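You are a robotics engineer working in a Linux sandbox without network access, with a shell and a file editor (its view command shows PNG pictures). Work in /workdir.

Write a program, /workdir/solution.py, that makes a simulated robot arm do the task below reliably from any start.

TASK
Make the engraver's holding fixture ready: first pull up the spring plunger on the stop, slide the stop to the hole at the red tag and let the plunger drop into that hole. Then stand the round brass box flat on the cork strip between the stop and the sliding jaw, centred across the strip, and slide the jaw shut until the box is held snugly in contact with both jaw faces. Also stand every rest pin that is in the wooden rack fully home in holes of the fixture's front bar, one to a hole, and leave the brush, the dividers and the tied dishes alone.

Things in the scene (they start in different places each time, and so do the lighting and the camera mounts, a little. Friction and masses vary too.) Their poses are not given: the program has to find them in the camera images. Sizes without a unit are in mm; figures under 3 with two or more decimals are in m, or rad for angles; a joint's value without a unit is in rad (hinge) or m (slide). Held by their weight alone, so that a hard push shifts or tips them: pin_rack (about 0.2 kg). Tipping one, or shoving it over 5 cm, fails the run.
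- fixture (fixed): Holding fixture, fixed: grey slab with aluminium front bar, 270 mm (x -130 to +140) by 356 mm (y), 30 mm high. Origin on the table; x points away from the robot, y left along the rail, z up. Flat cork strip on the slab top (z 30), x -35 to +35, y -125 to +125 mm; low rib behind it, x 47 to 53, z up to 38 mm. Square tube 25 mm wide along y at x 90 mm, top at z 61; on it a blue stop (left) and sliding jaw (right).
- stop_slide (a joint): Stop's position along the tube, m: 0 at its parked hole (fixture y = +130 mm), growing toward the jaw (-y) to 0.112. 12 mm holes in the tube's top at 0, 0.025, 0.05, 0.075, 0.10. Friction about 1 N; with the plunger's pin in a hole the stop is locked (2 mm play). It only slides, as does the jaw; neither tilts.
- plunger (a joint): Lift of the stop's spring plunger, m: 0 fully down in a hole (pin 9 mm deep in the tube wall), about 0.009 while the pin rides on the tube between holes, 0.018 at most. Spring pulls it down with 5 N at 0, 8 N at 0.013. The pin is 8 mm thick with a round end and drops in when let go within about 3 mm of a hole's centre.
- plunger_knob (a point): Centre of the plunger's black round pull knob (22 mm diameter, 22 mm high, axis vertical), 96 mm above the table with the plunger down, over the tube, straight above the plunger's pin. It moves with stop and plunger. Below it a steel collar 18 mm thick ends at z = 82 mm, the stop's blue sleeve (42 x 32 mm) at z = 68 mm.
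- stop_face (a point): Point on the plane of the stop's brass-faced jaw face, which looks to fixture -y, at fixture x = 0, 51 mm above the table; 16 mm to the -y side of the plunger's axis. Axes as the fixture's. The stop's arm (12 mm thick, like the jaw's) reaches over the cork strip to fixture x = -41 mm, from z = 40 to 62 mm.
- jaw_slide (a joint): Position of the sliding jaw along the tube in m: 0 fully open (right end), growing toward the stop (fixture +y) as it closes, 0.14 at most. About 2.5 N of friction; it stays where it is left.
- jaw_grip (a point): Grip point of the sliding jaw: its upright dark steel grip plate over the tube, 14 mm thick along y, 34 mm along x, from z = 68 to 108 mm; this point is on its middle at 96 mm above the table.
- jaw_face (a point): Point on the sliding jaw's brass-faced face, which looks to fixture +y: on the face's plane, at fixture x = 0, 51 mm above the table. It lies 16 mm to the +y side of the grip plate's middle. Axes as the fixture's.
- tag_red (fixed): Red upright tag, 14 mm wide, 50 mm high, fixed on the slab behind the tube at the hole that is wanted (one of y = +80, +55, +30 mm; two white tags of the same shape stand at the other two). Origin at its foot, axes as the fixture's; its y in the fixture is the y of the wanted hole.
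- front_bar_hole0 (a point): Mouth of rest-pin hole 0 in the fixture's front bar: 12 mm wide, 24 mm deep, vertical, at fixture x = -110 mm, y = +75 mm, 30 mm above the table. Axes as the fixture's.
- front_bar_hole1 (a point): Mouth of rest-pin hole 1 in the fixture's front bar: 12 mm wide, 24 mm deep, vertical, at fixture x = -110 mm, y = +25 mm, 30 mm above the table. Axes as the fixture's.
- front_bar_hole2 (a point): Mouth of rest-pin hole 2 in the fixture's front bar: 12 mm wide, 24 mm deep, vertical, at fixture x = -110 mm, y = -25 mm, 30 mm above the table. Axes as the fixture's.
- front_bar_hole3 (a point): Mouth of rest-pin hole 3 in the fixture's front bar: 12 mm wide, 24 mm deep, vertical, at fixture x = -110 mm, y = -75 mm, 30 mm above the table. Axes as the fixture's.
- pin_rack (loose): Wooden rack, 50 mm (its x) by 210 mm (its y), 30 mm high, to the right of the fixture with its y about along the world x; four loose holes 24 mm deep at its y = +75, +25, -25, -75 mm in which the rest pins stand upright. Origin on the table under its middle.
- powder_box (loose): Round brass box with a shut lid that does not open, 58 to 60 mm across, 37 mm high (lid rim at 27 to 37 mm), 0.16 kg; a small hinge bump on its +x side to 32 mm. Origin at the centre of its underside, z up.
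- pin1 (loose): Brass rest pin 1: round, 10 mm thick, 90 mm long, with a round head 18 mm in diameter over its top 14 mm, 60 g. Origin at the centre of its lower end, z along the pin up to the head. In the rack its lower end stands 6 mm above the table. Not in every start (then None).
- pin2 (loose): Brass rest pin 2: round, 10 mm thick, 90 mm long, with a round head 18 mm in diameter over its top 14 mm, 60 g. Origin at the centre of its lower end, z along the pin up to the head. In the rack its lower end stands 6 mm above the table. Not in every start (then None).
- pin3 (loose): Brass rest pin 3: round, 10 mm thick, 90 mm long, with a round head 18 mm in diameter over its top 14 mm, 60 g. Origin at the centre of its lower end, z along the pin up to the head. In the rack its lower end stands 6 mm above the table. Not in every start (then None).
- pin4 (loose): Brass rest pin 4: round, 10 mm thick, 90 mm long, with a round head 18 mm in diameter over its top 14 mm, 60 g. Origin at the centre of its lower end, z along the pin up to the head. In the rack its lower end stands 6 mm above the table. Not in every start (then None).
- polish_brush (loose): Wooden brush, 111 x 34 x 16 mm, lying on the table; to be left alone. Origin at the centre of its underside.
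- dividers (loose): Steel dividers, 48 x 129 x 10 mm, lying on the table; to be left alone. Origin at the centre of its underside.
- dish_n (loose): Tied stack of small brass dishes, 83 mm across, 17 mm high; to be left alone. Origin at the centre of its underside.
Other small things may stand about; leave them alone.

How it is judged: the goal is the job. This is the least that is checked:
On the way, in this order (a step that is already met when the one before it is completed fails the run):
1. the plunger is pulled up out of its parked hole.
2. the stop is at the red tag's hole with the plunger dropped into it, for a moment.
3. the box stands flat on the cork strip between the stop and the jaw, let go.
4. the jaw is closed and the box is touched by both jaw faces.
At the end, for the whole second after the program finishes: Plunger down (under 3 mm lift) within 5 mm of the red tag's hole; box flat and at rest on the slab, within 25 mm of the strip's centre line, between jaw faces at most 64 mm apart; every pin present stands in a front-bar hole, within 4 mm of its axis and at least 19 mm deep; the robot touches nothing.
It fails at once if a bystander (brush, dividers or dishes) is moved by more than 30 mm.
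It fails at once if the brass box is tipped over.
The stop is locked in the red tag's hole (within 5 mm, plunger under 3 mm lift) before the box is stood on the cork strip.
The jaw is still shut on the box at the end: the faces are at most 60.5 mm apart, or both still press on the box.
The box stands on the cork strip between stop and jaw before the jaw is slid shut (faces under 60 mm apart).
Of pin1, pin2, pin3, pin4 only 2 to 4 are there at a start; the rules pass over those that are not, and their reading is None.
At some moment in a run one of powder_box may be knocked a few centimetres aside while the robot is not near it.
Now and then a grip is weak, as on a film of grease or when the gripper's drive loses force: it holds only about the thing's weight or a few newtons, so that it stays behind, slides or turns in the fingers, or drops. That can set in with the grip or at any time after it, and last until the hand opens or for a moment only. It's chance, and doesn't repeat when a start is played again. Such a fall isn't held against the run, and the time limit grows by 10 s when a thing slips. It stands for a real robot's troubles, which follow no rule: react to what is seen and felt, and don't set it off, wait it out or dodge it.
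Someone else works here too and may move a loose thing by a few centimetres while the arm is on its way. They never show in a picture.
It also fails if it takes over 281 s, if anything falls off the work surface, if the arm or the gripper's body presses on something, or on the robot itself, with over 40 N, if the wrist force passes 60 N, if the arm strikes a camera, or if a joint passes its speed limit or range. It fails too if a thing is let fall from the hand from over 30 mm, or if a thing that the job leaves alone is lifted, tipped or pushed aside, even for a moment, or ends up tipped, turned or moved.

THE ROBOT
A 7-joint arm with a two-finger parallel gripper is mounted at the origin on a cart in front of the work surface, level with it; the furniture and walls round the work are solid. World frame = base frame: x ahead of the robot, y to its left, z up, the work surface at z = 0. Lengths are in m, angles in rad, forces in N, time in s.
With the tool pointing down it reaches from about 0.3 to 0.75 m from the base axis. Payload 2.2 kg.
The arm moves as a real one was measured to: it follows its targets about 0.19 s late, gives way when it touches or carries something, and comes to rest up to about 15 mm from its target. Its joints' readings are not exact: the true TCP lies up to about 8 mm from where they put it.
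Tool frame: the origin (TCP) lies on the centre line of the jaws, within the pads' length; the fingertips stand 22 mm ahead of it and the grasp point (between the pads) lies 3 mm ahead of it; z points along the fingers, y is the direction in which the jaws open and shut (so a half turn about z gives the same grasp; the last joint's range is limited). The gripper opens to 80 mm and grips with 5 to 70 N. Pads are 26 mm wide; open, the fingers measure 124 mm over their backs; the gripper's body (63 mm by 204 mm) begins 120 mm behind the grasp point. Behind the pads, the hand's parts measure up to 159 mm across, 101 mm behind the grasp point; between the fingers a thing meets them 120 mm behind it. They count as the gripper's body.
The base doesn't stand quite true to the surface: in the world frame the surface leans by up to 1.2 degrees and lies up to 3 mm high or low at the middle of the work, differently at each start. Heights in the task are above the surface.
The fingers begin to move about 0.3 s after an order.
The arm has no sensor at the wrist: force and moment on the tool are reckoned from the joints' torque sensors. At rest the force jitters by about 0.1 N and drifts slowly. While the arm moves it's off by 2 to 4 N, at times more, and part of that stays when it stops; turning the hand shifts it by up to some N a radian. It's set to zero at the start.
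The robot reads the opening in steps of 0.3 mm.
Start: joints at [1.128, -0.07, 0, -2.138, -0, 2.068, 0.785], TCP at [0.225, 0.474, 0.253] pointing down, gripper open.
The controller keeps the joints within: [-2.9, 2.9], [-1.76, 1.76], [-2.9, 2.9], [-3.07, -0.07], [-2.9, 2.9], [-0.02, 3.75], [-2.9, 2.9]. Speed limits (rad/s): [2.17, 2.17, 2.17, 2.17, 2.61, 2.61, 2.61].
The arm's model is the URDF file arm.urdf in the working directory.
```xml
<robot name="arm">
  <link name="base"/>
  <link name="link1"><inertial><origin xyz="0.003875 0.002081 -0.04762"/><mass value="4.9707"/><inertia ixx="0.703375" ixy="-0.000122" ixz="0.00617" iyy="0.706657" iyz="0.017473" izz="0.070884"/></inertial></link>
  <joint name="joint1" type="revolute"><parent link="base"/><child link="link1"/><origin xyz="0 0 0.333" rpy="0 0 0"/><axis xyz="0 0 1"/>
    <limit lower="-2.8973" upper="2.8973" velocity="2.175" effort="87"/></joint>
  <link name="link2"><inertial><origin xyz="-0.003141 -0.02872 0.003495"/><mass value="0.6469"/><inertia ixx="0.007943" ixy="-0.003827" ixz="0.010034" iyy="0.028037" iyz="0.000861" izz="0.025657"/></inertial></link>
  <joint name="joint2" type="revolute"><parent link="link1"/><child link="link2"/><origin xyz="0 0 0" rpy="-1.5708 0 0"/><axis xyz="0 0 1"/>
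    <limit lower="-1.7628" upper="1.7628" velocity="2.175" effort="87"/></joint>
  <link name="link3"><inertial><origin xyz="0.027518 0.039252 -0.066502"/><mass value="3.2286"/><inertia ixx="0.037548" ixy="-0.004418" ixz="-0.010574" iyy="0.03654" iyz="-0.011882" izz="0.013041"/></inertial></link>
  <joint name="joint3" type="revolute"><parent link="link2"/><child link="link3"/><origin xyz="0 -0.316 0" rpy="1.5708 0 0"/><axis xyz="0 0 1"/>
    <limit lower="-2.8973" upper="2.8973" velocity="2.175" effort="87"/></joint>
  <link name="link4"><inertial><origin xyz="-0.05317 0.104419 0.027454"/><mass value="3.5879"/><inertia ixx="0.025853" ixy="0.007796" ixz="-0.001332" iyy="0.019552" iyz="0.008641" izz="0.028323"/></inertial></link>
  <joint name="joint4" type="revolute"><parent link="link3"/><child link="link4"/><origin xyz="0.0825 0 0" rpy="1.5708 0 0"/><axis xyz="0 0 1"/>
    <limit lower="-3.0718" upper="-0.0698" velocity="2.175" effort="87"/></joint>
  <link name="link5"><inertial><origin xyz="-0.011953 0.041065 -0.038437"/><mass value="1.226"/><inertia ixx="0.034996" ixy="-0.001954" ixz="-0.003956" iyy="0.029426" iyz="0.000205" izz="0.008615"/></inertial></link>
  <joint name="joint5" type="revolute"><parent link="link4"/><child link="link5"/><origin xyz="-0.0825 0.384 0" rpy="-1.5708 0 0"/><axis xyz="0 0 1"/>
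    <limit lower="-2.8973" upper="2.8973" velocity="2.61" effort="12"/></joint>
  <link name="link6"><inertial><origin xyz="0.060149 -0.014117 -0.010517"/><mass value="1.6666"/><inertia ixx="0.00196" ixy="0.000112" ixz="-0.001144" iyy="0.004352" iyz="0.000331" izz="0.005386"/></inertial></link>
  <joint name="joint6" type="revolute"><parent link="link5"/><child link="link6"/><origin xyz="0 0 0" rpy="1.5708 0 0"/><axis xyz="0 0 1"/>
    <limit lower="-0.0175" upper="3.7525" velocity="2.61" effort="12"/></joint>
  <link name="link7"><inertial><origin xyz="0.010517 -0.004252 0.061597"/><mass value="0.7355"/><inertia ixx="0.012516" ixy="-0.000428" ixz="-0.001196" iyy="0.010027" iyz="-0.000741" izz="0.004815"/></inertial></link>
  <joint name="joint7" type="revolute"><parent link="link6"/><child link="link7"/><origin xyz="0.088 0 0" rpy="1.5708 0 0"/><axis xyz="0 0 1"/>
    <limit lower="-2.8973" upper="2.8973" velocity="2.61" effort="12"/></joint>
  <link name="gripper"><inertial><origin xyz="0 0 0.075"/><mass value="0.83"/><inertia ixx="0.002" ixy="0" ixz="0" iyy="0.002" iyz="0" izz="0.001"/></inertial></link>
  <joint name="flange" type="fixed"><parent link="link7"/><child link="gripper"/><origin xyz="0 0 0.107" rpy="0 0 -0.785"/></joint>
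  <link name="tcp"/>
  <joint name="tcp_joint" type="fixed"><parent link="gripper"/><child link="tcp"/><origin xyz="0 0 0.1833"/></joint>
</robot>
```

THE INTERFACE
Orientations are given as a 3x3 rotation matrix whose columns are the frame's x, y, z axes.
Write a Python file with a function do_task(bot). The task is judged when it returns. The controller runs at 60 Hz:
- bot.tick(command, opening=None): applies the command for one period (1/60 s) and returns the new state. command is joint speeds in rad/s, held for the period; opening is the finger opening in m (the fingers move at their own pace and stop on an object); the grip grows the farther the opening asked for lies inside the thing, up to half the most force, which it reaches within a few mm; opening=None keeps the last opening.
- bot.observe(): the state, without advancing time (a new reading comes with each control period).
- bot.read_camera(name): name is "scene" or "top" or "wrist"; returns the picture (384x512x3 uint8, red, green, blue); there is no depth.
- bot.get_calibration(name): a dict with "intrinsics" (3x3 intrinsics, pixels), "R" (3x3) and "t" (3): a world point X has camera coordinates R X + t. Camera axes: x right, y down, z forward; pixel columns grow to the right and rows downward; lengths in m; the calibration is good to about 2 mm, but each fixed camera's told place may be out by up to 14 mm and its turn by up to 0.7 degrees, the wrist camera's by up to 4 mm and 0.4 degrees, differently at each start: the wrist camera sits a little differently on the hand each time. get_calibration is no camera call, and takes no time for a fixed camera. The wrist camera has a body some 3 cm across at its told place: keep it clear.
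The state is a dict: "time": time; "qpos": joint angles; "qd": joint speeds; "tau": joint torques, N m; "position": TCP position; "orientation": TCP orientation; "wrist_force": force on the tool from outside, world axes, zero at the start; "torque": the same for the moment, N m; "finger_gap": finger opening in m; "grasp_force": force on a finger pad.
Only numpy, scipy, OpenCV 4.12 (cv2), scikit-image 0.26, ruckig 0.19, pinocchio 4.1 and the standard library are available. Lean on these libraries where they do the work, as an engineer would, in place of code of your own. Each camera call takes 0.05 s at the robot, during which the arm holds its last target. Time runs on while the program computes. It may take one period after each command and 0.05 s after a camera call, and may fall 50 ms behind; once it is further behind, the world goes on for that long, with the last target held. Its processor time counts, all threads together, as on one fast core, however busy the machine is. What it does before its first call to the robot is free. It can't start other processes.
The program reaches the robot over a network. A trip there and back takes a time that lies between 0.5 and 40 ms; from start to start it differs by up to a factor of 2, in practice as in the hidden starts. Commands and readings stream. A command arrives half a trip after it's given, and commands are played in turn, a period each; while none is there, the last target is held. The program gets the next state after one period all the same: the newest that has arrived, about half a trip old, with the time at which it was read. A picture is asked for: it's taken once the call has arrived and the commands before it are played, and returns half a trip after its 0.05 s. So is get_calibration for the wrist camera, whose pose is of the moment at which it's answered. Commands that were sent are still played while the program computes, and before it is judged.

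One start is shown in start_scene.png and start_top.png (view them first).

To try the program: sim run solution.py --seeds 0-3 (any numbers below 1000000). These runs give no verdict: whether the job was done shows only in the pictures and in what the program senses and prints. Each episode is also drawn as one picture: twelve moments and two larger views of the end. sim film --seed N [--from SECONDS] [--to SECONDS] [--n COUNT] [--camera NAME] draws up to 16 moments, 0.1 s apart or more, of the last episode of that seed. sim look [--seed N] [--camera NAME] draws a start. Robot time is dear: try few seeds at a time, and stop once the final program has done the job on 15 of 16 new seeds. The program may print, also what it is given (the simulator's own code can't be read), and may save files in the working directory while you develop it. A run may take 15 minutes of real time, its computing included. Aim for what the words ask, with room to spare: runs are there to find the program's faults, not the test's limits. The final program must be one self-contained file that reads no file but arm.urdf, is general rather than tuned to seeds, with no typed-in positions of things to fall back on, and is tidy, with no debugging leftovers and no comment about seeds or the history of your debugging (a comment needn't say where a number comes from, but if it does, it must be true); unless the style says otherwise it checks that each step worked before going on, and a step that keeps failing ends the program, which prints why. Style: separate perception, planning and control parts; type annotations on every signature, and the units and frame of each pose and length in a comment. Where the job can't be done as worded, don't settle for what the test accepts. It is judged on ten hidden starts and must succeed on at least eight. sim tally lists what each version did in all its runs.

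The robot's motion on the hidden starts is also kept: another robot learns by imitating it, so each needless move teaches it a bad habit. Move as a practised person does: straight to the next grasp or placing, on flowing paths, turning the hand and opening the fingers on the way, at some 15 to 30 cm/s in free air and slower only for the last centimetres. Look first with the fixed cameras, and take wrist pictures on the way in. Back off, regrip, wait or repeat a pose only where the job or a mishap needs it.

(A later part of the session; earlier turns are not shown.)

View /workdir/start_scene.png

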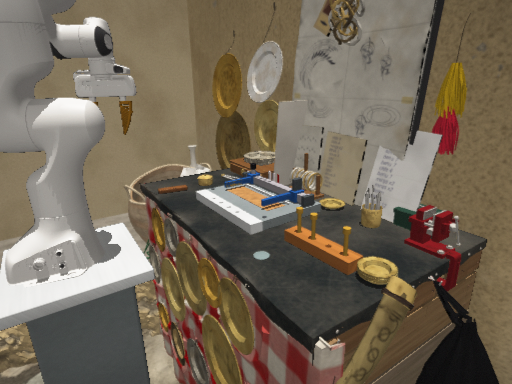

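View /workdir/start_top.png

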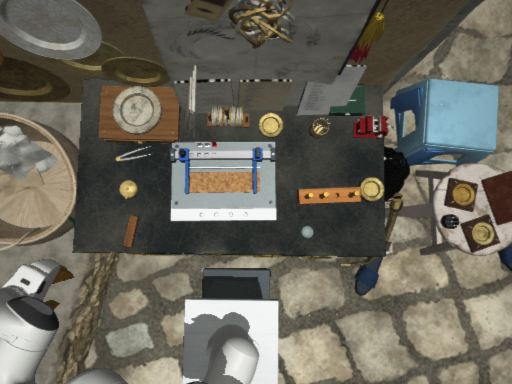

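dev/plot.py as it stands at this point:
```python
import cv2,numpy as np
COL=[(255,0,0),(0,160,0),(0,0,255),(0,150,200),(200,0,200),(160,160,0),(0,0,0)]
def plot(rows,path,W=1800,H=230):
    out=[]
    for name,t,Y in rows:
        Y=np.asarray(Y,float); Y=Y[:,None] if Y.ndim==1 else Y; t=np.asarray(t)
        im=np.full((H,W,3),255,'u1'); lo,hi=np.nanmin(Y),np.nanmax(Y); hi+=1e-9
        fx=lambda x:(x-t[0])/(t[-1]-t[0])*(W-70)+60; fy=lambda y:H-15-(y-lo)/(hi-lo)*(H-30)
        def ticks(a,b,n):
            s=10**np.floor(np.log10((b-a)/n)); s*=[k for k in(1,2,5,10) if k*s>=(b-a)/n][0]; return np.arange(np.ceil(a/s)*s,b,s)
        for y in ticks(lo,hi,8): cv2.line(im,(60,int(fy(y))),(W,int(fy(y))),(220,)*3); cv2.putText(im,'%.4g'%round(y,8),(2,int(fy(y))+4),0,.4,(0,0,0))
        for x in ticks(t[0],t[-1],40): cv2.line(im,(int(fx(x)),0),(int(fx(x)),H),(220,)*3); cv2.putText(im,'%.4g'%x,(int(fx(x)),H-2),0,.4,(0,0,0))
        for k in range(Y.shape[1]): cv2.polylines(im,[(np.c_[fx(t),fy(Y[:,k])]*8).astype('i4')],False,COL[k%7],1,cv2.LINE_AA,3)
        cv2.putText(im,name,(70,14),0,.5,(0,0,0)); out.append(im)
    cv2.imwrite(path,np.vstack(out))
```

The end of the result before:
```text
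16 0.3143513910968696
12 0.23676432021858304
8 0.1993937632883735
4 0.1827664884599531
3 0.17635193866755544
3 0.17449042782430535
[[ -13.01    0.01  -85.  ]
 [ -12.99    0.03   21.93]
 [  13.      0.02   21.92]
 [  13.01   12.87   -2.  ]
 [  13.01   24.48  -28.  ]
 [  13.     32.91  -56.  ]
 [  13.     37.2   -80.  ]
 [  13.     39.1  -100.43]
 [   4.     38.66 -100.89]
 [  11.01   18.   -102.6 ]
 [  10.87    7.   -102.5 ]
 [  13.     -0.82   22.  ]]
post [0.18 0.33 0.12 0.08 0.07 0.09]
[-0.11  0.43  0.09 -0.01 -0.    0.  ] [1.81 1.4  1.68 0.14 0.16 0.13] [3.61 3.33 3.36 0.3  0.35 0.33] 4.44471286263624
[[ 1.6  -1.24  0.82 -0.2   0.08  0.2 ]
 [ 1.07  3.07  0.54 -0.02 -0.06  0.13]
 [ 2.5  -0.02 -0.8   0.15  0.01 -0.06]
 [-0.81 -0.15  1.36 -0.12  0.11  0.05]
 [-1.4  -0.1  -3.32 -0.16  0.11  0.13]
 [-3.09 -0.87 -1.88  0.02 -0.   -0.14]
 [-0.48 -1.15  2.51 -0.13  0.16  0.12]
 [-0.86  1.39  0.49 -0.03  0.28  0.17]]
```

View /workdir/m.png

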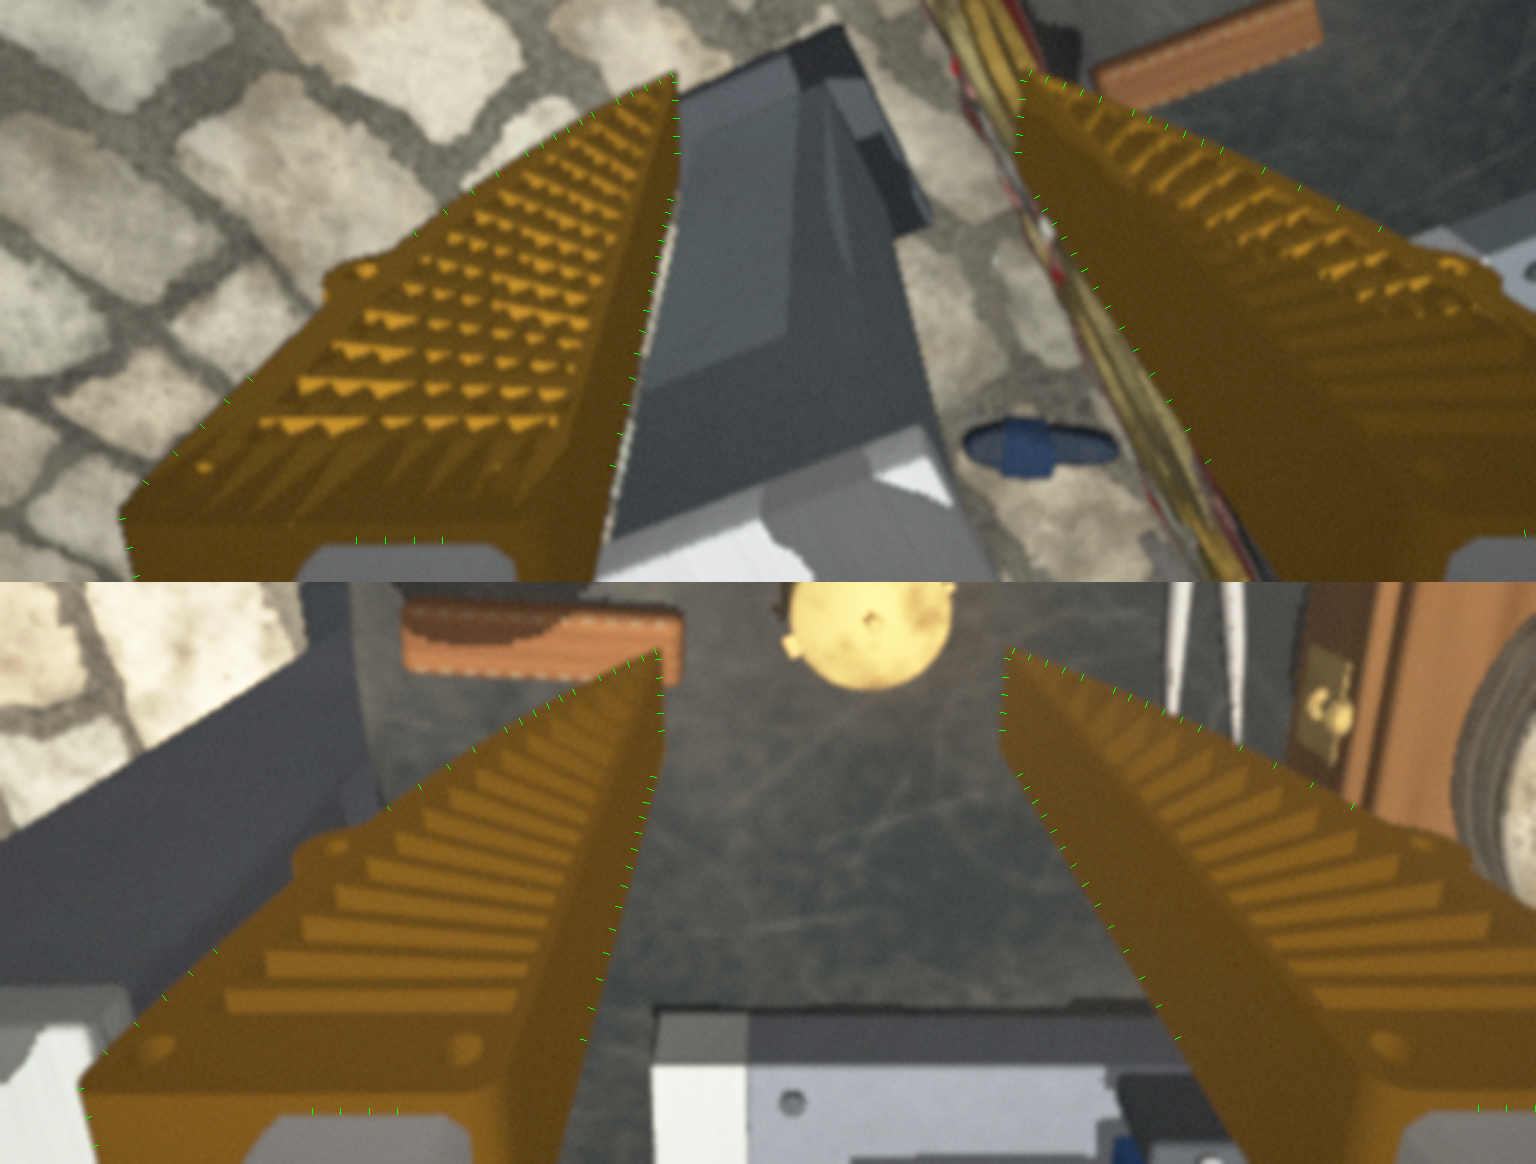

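```bash
mkdir -p /workdir/src; cd /workdir; cat > src/0_head.py <<'E'
"""Make the engraver's holding fixture ready: set the stop, clamp the box, stand the rest pins.

Lengths are in m, angles in rad, forces in N and times in s unless a comment says otherwise.
"World" is the base frame as the joint readings tell it. The readings' error changes over the
workspace, so each thing is measured again with the wrist camera from close by.

A Pose is a 4x4 matrix that takes points of a thing's frame into another frame.
A Hand is (x, y, z, yaw, pitch): the TCP in the world, the heading of the tool's x axis about
world z, and the angle by which the fingers point ahead of straight down.

Parts: scene dimensions, perception, planning, control, and the task that ties them together.
"""
from __future__ import annotations

from collections import deque
from dataclasses import dataclass, field, replace
from typing import Any, Callable, Sequence

import cv2
import numpy as np
import pinocchio as pin

Array = np.ndarray
Pose = np.ndarray
Hand = np.ndarray


class StepFailed(Exception):
    """A step did not work and cannot be put right."""


# ======================================================================================
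# Scene dimensions (m). Heights are above the table; x and y are in the named thing's frame.
# ======================================================================================

SLAB_X = (-0.130, 0.140)                       # fixture frame
SLAB_HALF_Y, SLAB_TOP = 0.178, 0.030
BAR_BACK_X = -0.090                            # where the front bar meets the slab
CORK_HALF_X, CORK_HALF_Y = 0.035, 0.125
TUBE_X, TUBE_HALF, TUBE_TOP = 0.090, 0.0125, 0.061
STOP_PARKED_Y = 0.130
TAG_X, TAG_YS = 0.125, (0.080, 0.055, 0.030)
FACE_OFFSET = 0.016                            # plunger axis or grip plate to its jaw face
ARM_END_X, ARM_THICK, ARM_BOTTOM, ARM_TOP = -0.041, 0.012, 0.040, 0.062
SLEEVE_HALF_X, SLEEVE_HALF_Y, SLEEVE_TOP = 0.021, 0.016, 0.068
KNOB_Z, KNOB_WIDTH = 0.096, 0.022
PLATE_Z, PLATE_THICK, HANDLE_TOP = 0.096, 0.014, 0.108
BAR_HOLE_X, HOLE_RADIUS = -0.110, 0.006
HOLE_YS = (0.075, 0.025, -0.025, -0.075)       # in the front bar and in the rack alike
RACK_HALF_X, RACK_HALF_Y, RACK_TOP = 0.025, 0.105, 0.030
BOX_RADIUS, BOX_HEIGHT = 0.0295, 0.037
PIN_LENGTH, PIN_RADIUS, PIN_FOOT_Z = 0.090, 0.005, 0.006
HEAD_RADIUS, HEAD_LENGTH = 0.009, 0.014
PIN_TOP_Z = PIN_FOOT_Z + PIN_LENGTH
FINGERTIP, PAD_HALF, MAX_OPENING = 0.022, 0.013, 0.080   # tool frame


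def make_pose(position: Sequence[float], turn: Sequence[float] = (0.0, 0.0, 0.0)) -> Pose:
    """Pose from a position (m) and a rotation vector (rad), both in the outer frame."""
    pose = np.eye(4)
    pose[:3, :3] = pin.exp3(np.asarray(turn, float))
    pose[:3, 3] = position
    return pose


def apply(pose: Pose, points: Array | Sequence[float]) -> Array:
    """Points (m) of the pose's own frame, in its outer frame."""
    return np.asarray(points, float) @ pose[:3, :3].T + pose[:3, 3]


def local(pose: Pose, points: Array | Sequence[float]) -> Array:
    """Points (m) of the pose's outer frame, in its own frame."""
    return (np.asarray(points, float) - pose[:3, 3]) @ pose[:3, :3]


def heading(pose: Pose) -> float:
    """Direction of the pose's x axis about the outer z axis (rad)."""
    return float(np.arctan2(pose[1, 0], pose[0, 0]))


def unit(vectors: Array) -> Array:
    """Vectors scaled to length 1."""
    return vectors / (np.linalg.norm(vectors, axis=-1, keepdims=True) + 1e-12)


def wrap(angle: float, period: float) -> float:
    """The angle (rad) nearest to zero that differs by whole periods."""
    return (angle + period / 2) % period - period / 2


E
cat > src/2_plan.py <<'E'
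# ======================================================================================
# Planning
# ======================================================================================

CRUISE_SPEED, TURN_SPEED = 0.24, 1.1   # m/s and rad/s that set a free stroke's duration
XY = np.array([1.0, 1.0, 0.0, 1.0, 1.0])   # the Hand's coordinates other than height
Z = 1.0 - XY


def make_hand(position: Array, yaw: float, pitch: float = 0.0) -> Hand:
    """Hand from a TCP position (m, world), yaw and pitch (rad)."""
    return np.r_[position, yaw, pitch]


def hand_pose(hand: Hand) -> Pose:
    """The tool's pose in the world for a Hand."""
    return make_pose(hand[:3], (0, 0, hand[3])) @ make_pose((0, 0, 0), (0, -hand[4], 0)) \
        @ np.diag([1.0, -1.0, -1.0, 1.0])


def ease(phase: Array | float) -> Array:
    """Share of a minimum-jerk stroke that is done at a share of its time."""
    u = np.clip(phase, 0.0, 1.0)
    return u ** 3 * (10 - 15 * u + 6 * u * u)


def phase_of(share: float) -> float:
    """Share of its time at which a stroke has covered a share of its way."""
    phases = np.linspace(0.0, 1.0, 41)
    return float(np.interp(share, ease(phases), phases))


def stroke_time(change: Hand) -> float:
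    """Duration (s) of a free stroke by this change of the Hand."""
    length, turn = np.linalg.norm(change[:3]), np.linalg.norm(change[3:])
    return float(max(0.45 + length / CRUISE_SPEED, 0.3 + turn / TURN_SPEED))


class Path:
    """The hand's planned way: a sum of overlapping minimum-jerk strokes, so that legs and
    corrections blend into each other. Times are on the path's own clock (s)."""

    def __init__(self, hand: Hand) -> None:
        self.now = 0.0
        self.base = hand.copy()
        self.strokes: list[tuple[float, float, Hand]] = []   # start, duration, change

    @property
    def goal(self) -> Hand:
        """Where the hand is once all strokes are done."""
        return self.base + sum(change for _, _, change in self.strokes)

    @property
    def end(self) -> float:
        """When all strokes are done."""
        return max([self.now] + [start + duration for start, duration, _ in self.strokes])

    def at(self, time: float) -> Hand:
        """The planned Hand now or later."""
        return self.base + sum(change * ease((time - start) / duration)
                               for start, duration, change in self.strokes)

    def advance(self, period: float) -> Hand:
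        """Move the clock on and return the Hand that is due."""
        self.now += period
        self.base = self.base + sum(c for s, d, c in self.strokes if s + d <= self.now)
        self.strokes = [(s, d, c) for s, d, c in self.strokes if s + d > self.now]
        return self.at(self.now)

    def add(self, change: Hand, duration: float | None = None, start: float = 0.0) -> float:
        """Add a stroke that starts now or later; return when it ends."""
        start, duration = max(start, self.now), duration or stroke_time(change)
        self.strokes.append((start, duration, np.array(change, float)))
        return start + duration

    def shift(self, offset: Array, duration: float | None = None, start: float = 0.0) -> float:
        """Add a stroke by an offset (m, world) that does not turn the hand."""
        return self.add(np.r_[offset, 0.0, 0.0], duration, start)

    def reset(self, hand: Hand) -> None:
        """Drop all strokes and stay at this Hand."""
        self.base, self.strokes = hand.copy(), []

    def hop(self, goal: Hand, leave: float, cruise: float) -> float:
        """Plan an arc to a Hand: straight up to the world height `leave`, then across, no lower
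        than `cruise` in the middle. Return when it ends."""
        here = self.goal
        across = (goal - here) * XY
        duration = stroke_time(goal - here)
        rise = max(cruise, leave + 0.008, goal[2]) - here[2]
        start = self.now
        if rise > 0:
            rise_time = stroke_time(rise * Z)
            self.add(rise * Z, rise_time)
            start += max(0.0, rise_time * phase_of((leave - here[2]) / rise) - 0.06 * duration)
        end = self.add(across, duration, start)
        fall = goal[2] - self.goal[2]
        fall_time = duration if rise <= 0 else min(duration, stroke_time(fall * Z) + 0.1)
        self.add(fall * Z, fall_time, end - fall_time)
        return end


E
cat > src/3_ctrl.py <<'E'
# ======================================================================================
# Control
# ======================================================================================

PERIOD = 1 / 60
# The arm's response as fitted to a recorded motion: springs and dampers in the joints and at the
# TCP pull it to its target after a delay, against dry friction in the joints.
JOINT_STIFFNESS = np.array([48.8, 40.0, 60.3, 22.7, 44.9, 27.5, 5.6])   # N m/rad
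JOINT_DAMPING = np.array([6.3, 9.7, 6.7, 4.8, 4.5, 1.8, 0.7])           # N m s/rad
TOOL_STIFFNESS = np.array([480.0] * 3 + [13.9] * 3)                     # N/m, N m/rad
TOOL_DAMPING = np.array([35.8] * 3 + [1.56] * 3)                        # N s/m, N m s/rad
JOINT_FRICTION = np.array([0.87, 1.20, 0.73, 0.86, 1.06, 0.87, 0.26])   # N m
ROTOR_INERTIA = np.array([0.09, 0.11, 0.12, 0.05, 0.0, 0.0, 0.0])       # kg m^2
RESPONSE_DELAY = 0.075                                                  # s
FRICTION_SHARE = 0.8    # of the friction that is fed forward; the integrator makes up the rest
CATCH_UP_RATE = 5.0     # 1/s, turns a joint's error into a wanted speed
SLIP_SPEED = 0.012      # rad/s of wanted speed from which the whole feed-forward applies
INTEGRAL_RATE = 3.0     # 1/s
MAX_COMMAND = 1.9       # rad/s
EXPOSURE = 0.05         # s that a camera call takes
FORCE_LIMIT = 35.0      # N on the tool at which the program gives up


class Arm:
    """Makes the soft arm follow a Path. A frictionless model of the arm gets the same targets as
    the real one, and the real one is steered to stay with the model."""

    def __init__(self, bot: Any, model: pin.Model) -> None:
        self.bot, self.model, self.data = bot, model, model.createData()
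        self.tcp = model.getFrameId("tcp")
        self.state: dict[str, Any] = bot.observe()
        joints = np.array(self.state["qpos"])                  # rad, as are the next four
        self.sent, self.led, self.planned, self.ideal = (joints.copy() for _ in range(4))
        self.planned_speed, self.ideal_speed = np.zeros(7), np.zeros(7)   # rad/s
        self.clock = self.state["time"]
        self.history = deque([np.r_[self.clock, joints]], maxlen=30)   # time and ideal joints
        self.trim = np.zeros(7)            # integrator, N m
        self.yielding = False              # in contact: act as a spring, without integrating
        self.load = np.zeros(3)            # force that the tool is to exert, N, world
        self.opening: float | None = None  # ordered finger opening, m
        self.forces = deque([np.zeros(3)], maxlen=5)
        self.path = Path(make_hand(self.position, heading(self.pose)))

    @property
    def position(self) -> Array:
        """Measured TCP (m, world)."""
        return np.array(self.state["position"])

    @property
    def pose(self) -> Pose:
        """Measured pose of the tool in the world."""
        return self.pose_at(self.state["qpos"])

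    @property
    def gap(self) -> float:
        """Measured finger opening (m)."""
        return float(self.state["finger_gap"])

    @property
    def force(self) -> Array:
        """Smoothed outside force on the tool (N, world). Its zero drifts: use differences."""
        return np.mean(self.forces, axis=0)

    @property
    def lag(self) -> Array:
        """How far the TCP is from where it would be in free air (m, world)."""
        return self.position - self.pose_at(self._expected())[:3, 3]

    def pose_at(self, joints: Array) -> Pose:
        """Pose of the tool in the world at these joint angles (rad)."""
        pin.framesForwardKinematics(self.model, self.data, np.asarray(joints))
        return self.data.oMf[self.tcp].homogeneous.copy()

    def _jacobian(self, joints: Array) -> Array:
        """Tool Jacobian in world axes."""
        return pin.computeFrameJacobian(self.model, self.data, joints, self.tcp,
                                        pin.LOCAL_WORLD_ALIGNED)

    def _expected(self) -> Array:
        """Joint angles (rad) that the newest reading should show."""
        history = np.array(self.history)
        time = self.state["time"] - RESPONSE_DELAY
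        return np.array([np.interp(time, history[:, 0], angles) for angles in history[:, 1:].T])

    def _solve(self, goal: Pose) -> Array:
        """Joint angles (rad) for a tool pose (world) close to the last planned one. The spare
        freedom keeps the elbow upright and the last joint away from its limits."""
        joints = self.planned.copy()
        posture = np.zeros(7)
        posture[2] = -0.01 * joints[2]
        for _ in range(2):
            pose, jacobian = self.pose_at(joints), self._jacobian(joints)
            error = np.r_[goal[:3, 3] - pose[:3, 3], pin.log3(goal[:3, :3] @ pose[:3, :3].T)]
            joints += posture + jacobian.T @ np.linalg.solve(
                jacobian @ jacobian.T + 1e-5 * np.eye(6), error - jacobian @ posture)
        return np.clip(joints, self.model.lowerPositionLimit + 0.08,
                       self.model.upperPositionLimit - 0.08)

    def step(self) -> None:
        """Follow the path for one control period."""
        planned = self._solve(hand_pose(self.path.advance(PERIOD)))
        speed = (planned - self.planned) / PERIOD
        acceleration = np.clip((speed - self.planned_speed) / PERIOD, -3.0, 3.0)
        self.planned, self.planned_speed = planned, speed

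        jacobian = self._jacobian(self.ideal)
        stiffness = np.diag(JOINT_STIFFNESS) + jacobian.T * TOOL_STIFFNESS @ jacobian
        damping = np.diag(JOINT_DAMPING) + jacobian.T * TOOL_DAMPING @ jacobian
        inertia = pin.crba(self.model, self.data, self.ideal) + np.diag(ROTOR_INERTIA)

        def run_model() -> None:
            """Advance the frictionless model by one period."""
            self.ideal_speed = np.linalg.solve(
                inertia + PERIOD * damping,
                inertia @ self.ideal_speed + PERIOD * stiffness @ (self.led - self.ideal))
            self.ideal = self.ideal + PERIOD * self.ideal_speed
            self.clock += PERIOD
            self.history.append(np.r_[self.clock, self.ideal])

        while self.clock < self.state["time"] - PERIOD / 2:   # the last target was held meanwhile
            run_model()
        self.clock = self.state["time"]
        self.history[-1][0] = self.clock
        self.led = planned + np.linalg.solve(stiffness, damping @ speed + inertia @ acceleration)
        run_model()

        error = self._expected() - self.state["qpos"]
        if not self.yielding:
            self.trim = np.clip(self.trim + INTEGRAL_RATE * PERIOD * stiffness @ error,
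                                -JOINT_FRICTION, JOINT_FRICTION)
        wanted = self.ideal_speed + CATCH_UP_RATE * error
        torque = FRICTION_SHARE * JOINT_FRICTION * np.clip(wanted / SLIP_SPEED, -1.0, 1.0) \
            + self.trim + jacobian[:3].T @ self.load
        command = (self.led + np.linalg.solve(stiffness, torque) - self.sent) / PERIOD
        command /= max(1.0, np.abs(command).max() / MAX_COMMAND)
        self.sent += command * PERIOD
        self.state = self.bot.tick(command, self.opening)
        self.forces.append(np.array(self.state["wrist_force"]))
        if np.linalg.norm(self.force) > FORCE_LIMIT:
            raise StepFailed("the hand presses on something unexpected")

    def run(self, until: float | None = None, stop: Callable[[], bool] = lambda: False) -> bool:
        """Follow the path until a time on its clock (by default its end); True if `stop` cut
        that short."""
        until = self.path.end if until is None else until
        while self.path.now < until:
            self.step()
            if stop():
                return True
        return False

    def wait(self, duration: float, stop: Callable[[], bool] = lambda: False) -> bool:
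        """Follow the path for a while (s); True if `stop` cut that short."""
        return self.run(self.path.now + duration, stop)

    def relax(self, keep: Array | None = None) -> None:
        """End the path where the hand really is, plus an offset (m, world) to lean by."""
        offset = np.zeros(3) if keep is None else keep
        self.path.reset(np.r_[self.position + offset, self.path.at(self.path.now)[3:]])

    def grip(self, width: float, tolerance: float = 0.005) -> bool:
        """Close on a thing of this width (m); True once it is held."""
        self.opening = max(0.0, width - 0.014)
        gaps: deque[float] = deque(maxlen=5)

        def closed() -> bool:
            gaps.append(self.gap)
            resting = len(gaps) == gaps.maxlen and np.ptp(gaps) < 0.0005
            return resting and (self.state["grasp_force"] > 15.0 or self.gap < width - tolerance)

        self.wait(1.5, closed)
        return abs(self.gap - width) < tolerance

    def release(self, opening: float) -> None:
        """Open the fingers to this opening (m); return as soon as they are off the thing."""
        free = min(self.gap + 0.003, opening - 0.001)
        self.opening = opening
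        self.wait(1.5, lambda: self.gap > free)

    def snap(self, camera: str) -> tuple[Array, Pose]:
        """A picture, and the tool's pose in the world at the moment it was taken."""
        before = self.bot.observe()
        picture = self.bot.read_camera(camera)
        self.state = self.bot.observe()
        moment = max(0.0, self.state["time"] - EXPOSURE - before["time"])
        return picture, self.pose_at(before["qpos"] + moment * np.asarray(before["qd"]))


E
cat > dev/fake.py <<'E'
import numpy as np, pinocchio as pin
class Fake:
    def __init__(s,seed=0,var=.2):
        r=np.random.default_rng(seed); s.m=pin.buildModelFromUrdf('arm.urdf'); s.D=s.m.createData(); s.F=s.m.getFrameId('tcp')
        u=lambda n,v:1+v*r.uniform(-1,1,n)
        s.Kq=np.array([48.8,40,60.3,22.7,44.9,27.5,5.6])*u(7,var/2); s.Kx=np.array([480]*3+[13.9]*3)*u(1,var/2); s.Kd=np.array([6.3,9.7,6.7,4.8,4.5,1.8,.7])*u(7,var/2); s.Kxd=np.array([35.8]*3+[1.56]*3)
        s.fr=np.array([.87,1.2,.73,.86,1.06,.87,.26])*u(7,var); s.b=np.array([.12,.49,-.1,.08,-.08,.02,-.02])*r.uniform(-1,1,7); s.arm=np.array([.09,.11,.12,.05,0,0,0])
        s.q=np.array([1.128,-.07,0,-2.138,0,2.068,.785]); s.v=np.zeros(7); s.f=np.zeros(7); s.qt=s.q.copy(); s.qf=s.q.copy(); s.buf=[s.q.copy()]*int(r.integers(8,13)); s.t=0; s.log=[]
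    def adv(s,n):
        h=1/180
        for _ in range(n):
            s.buf.append(s.qt.copy()); s.qf+=(s.buf.pop(0)-s.qf)*h/(h+.017)
            J=pin.computeFrameJacobian(s.m,s.D,s.q,s.F,pin.LOCAL_WORLD_ALIGNED); K=np.diag(s.Kq)+J.T*s.Kx@J; Kd=np.diag(s.Kd)+J.T*s.Kxd@J
            W=np.linalg.inv(pin.crba(s.m,s.D,s.q)+np.diag(s.arm)+h*Kd)*h
            C=pin.nonLinearEffects(s.m,s.D,s.q,s.v).copy()-pin.computeGeneralizedGravity(s.m,s.D,s.q)
            s.v=s.v+W@(K@(s.qf-s.q)-Kd@s.v-C+s.b+s.f)
            for it in range(4):
                for j in range(7):
                    fn=min(max(s.f[j]-s.v[j]/W[j,j],-s.fr[j]),s.fr[j]); s.v+=W[:,j]*(fn-s.f[j]); s.f[j]=fn
            s.q=s.q+h*s.v; s.t+=h
    def observe(s):
        pin.framesForwardKinematics(s.m,s.D,s.q); T=s.D.oMf[s.F]
        return dict(time=s.t,qpos=s.q.copy(),qd=s.v.copy(),position=T.translation.copy(),orientation=T.rotation.copy(),wrist_force=np.zeros(3),finger_gap=.08,grasp_force=0)
    def tick(s,c,o=None): s.qt=s.qt+c/60; s.adv(3); s.cmd=c; return s.observe()
    def read_camera(s,n): s.adv(10); return None
E
cat > dev/tune.py <<'E'
import sys; sys.path.insert(0,'dev')
from plot import *; from fake import *
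import types
S=types.ModuleType('S'); sys.modules['S']=S
exec(''.join(open(f'src/{n}.py').read() for n in('0_head','2_plan','3_ctrl')),S.__dict__)
def trial(seed,var=.25):
    b=Fake(seed,var); a=S.Arm(b,b.m); L=[]; E=[]
    def rec(): L.append(np.r_[b.t,a.position,a.path.at(a.path.now)[:3],a.lag,b.cmd,b.v]); return False
    r=np.random.default_rng(seed)
    for g in ([.53,-.25,.13,0,0],[.42,.05,.13,0,0],[.55,-.33,.13,0,0],[.42,0,.13,0,0]):
        e=a.path.hop(np.array(g),.13,.14); a.run(e-.4,rec); a.snap('w'); a.run(None,rec); a.wait(.1,rec); E.append([np.linalg.norm((a.position-a.path.goal[:3])[:2])])
        a.path.shift(np.r_[r.normal(0,.001,2),-.012],.5); a.run(None,rec); a.wait(.15,rec); E[-1].append(np.linalg.norm((a.position-a.path.goal[:3])[:2]))
        a.path.shift(np.r_[r.normal(0,.001,2),0],.3); a.run(None,rec); a.wait(.3,rec); E[-1].append(np.linalg.norm((a.position-a.path.goal[:3])[:2]))
        a.path.shift([0,0,-.026],.9); n=len(L); a.run(None,rec); a.wait(.5,rec); x=np.array(L[n:]); E[-1].append(np.linalg.norm(x[:,1:3]-x[:,4:6],axis=1).max()); E[-1].append(np.linalg.norm(x[-1,1:4]-x[-1,4:7]))
    return np.array(L),np.array(E)*1e3
if __name__=='__main__':
  np.set_printoptions(precision=2,suppress=True)
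  for fs,cu,sl,ir in [(.8,5,.012,3),(.8,5,.012,1.5),(.8,5,.012,5),(.65,5,.012,3),(.9,5,.012,3),(.8,2.5,.012,3),(.8,10,.012,3),(.8,5,.025,3),(.8,2.5,.006,3)]:
    S.FRICTION_SHARE,S.CATCH_UP_RATE,S.SLIP_SPEED,S.INTEGRAL_RATE=fs,cu,sl,ir
    R=[trial(s) for s in range(4)]; E=np.vstack([r[1] for r in R]); print(fs,cu,sl,ir,E.mean(0),E.max(0))
    if (fs,cu,sl,ir)==(.8,5,.012,3):
        L=R[0][0]; t=L[:,0]; plot([('lag',t,L[:,7:10]*1e3),('speed',t,np.linalg.norm(np.gradient(L[:,1:4],t,axis=0),axis=1)),('cmd',t,L[:,10:17]),('v',t,L[:,17:])],'m.png')
E
time python dev/tune.py
```

View /workdir/m.png

```text
0.8 5 0.012 3 [1.19 0.57 0.39 0.82 0.54] [2.31 2.09 0.89 1.69 1.06]
0.8 5 0.012 1.5 [1.37 1.09 0.47 0.67 0.35] [2.51 2.52 1.35 1.61 0.95]
0.8 5 0.012 5 [1.14 0.78 0.57 1.33 0.8 ] [1.89 1.42 1.31 1.98 1.7 ]
0.65 5 0.012 3 [1.36 0.89 0.46 1.03 0.74] [2.58 2.52 1.06 2.05 1.21]
0.9 5 0.012 3 [1.04 0.63 0.3  0.7  0.51] [1.9  1.46 0.71 1.45 0.98]
0.8 2.5 0.012 3 [1.37 0.54 0.55 0.93 0.6 ] [2.49 1.83 1.36 1.8  1.03]
0.8 10 0.012 3 [1.04 0.58 0.24 0.67 0.64] [1.81 2.08 0.46 1.62 1.19]
0.8 5 0.025 3 [1.23 0.59 0.53 0.98 0.45] [2.25 2.04 1.26 1.97 0.99]
0.8 2.5 0.006 3 [1.39 0.55 0.38 0.76 0.6 ] [2.55 1.8  1.07 1.59 1.06]

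real	0m45.709s
user	0m45.640s
sys	0m0.236s
```

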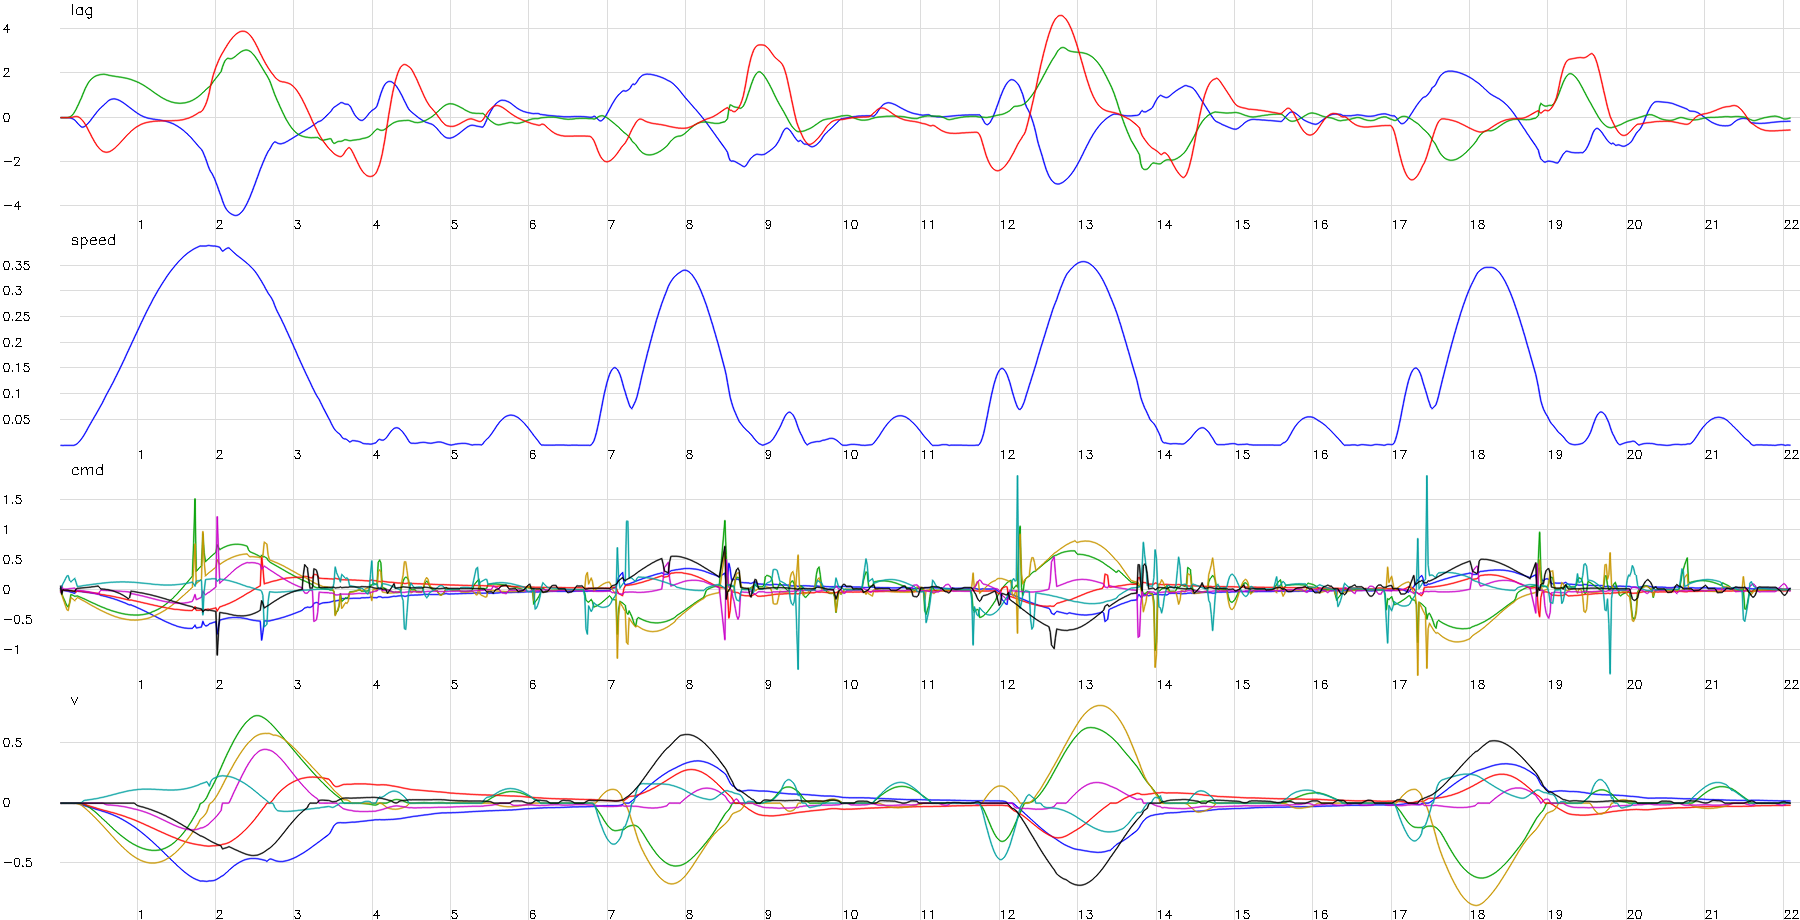

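```bash
cd /workdir; python - <<'E'
s=open('src/3_ctrl.py').read()
a=s.index('        """Joint angles (rad) for a tool pose (world) close'); b=s.index('        return np.clip(joints, self.model.lower')
s=s[:a]+'''        """Joint angles (rad) for a tool pose (world) close to the last planned one. The third
        joint stays put, so a pose always has the same joint angles and reading error."""
        joints = self.planned.copy()
        for _ in range(2):
            pose, jacobian = self.pose_at(joints), self._jacobian(joints)
            jacobian[:, 2] = 0.0
            error = np.r_[goal[:3, 3] - pose[:3, 3], pin.log3(goal[:3, :3] @ pose[:3, :3].T)]
            joints += jacobian.T @ np.linalg.solve(jacobian @ jacobian.T + 1e-5 * np.eye(6), error)
'''+s[b:]
s=s.replace('''        if not self.yielding:
            self.trim = np.clip(self.trim + INTEGRAL_RATE * PERIOD * stiffness @ error,
                                -JOINT_FRICTION, JOINT_FRICTION)
''','''        pull = np.zeros(7) if self.yielding else stiffness @ error
        calm = 1 / (1 + (np.linalg.norm(speed) / CALM_SPEED) ** 2)
        self.trim = np.clip(self.trim + calm * INTEGRAL_RATE * PERIOD * pull,
                            -JOINT_FRICTION, JOINT_FRICTION)
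''').replace("+ self.trim + jacobian","+ STIFFENING * pull + self.trim + jacobian")
s=s.replace("MAX_COMMAND =","CALM_SPEED = 0.3        # rad/s above which the integrator fades out\nSTIFFENING = 0.6        # stiffness added in free air, as a share of the arm's own\nMAX_COMMAND =")
open('src/3_ctrl.py','w').write(s)
s=open('dev/tune.py').read()
a=s.index('  for fs,cu'); b=s.index('        L=R[0][0]')
s=s[:a]+'''  for i,P in enumerate([(.85,8,.012,2.5,.3,.6),(.85,8,.012,2.5,.3,0),(.85,8,.012,2.5,.3,1.2),(.85,8,.012,2.5,.1,.6),(.85,8,.012,2.5,3,.6),(.85,8,.012,1.2,.3,.6),(.85,8,.012,4,.3,1),(1,8,.012,2.5,.3,.6),(.85,14,.012,2.5,.3,.6),(.85,14,.025,2.5,.3,.6)]):
    S.FRICTION_SHARE,S.CATCH_UP_RATE,S.SLIP_SPEED,S.INTEGRAL_RATE,S.CALM_SPEED,S.STIFFENING=P
    R=[trial(s) for s in range(5)]; E=np.vstack([r[1] for r in R]); print(P,E.mean(0),E.max(0))
    if i==0:
'''+s[b:]
open('dev/tune.py','w').write(s)
E
python dev/tune.py
```

```text
(0.85, 8, 0.012, 2.5, 0.3, 0.6) [0.63 0.57 0.42 0.63 0.41] [1.42 1.26 0.9  1.07 0.87]
(0.85, 8, 0.012, 2.5, 0.3, 0) [0.53 0.73 0.55 0.76 0.44] [1.43 1.9  1.21 1.34 0.77]
(0.85, 8, 0.012, 2.5, 0.3, 1.2) [0.59 0.45 0.38 0.58 0.4 ] [1.08 0.78 0.92 1.04 1.17]
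(0.85, 8, 0.012, 2.5, 0.1, 0.6) [0.84 0.57 0.38 0.59 0.39] [2.44 1.14 0.82 1.13 0.59]
(0.85, 8, 0.012, 2.5, 3, 0.6) [0.8  0.65 0.43 0.67 0.45] [1.54 1.74 1.09 1.08 0.74]
(0.85, 8, 0.012, 1.2, 0.3, 0.6) [0.69 0.61 0.46 0.6  0.42] [1.97 1.16 0.84 0.96 0.66]
(0.85, 8, 0.012, 4, 0.3, 1) [0.54 0.44 0.35 0.6  0.36] [1.   0.88 0.91 0.96 0.69]
(1, 8, 0.012, 2.5, 0.3, 0.6) [0.73 0.43 0.46 0.76 0.46] [1.48 0.79 1.1  1.61 0.96]
(0.85, 14, 0.012, 2.5, 0.3, 0.6) [0.47 0.42 0.3  0.56 0.35] [0.89 0.88 0.86 1.07 0.81]
(0.85, 14, 0.025, 2.5, 0.3, 0.6) [0.57 0.48 0.38 0.72 0.41] [1.35 0.91 0.63 1.12 0.73]
```

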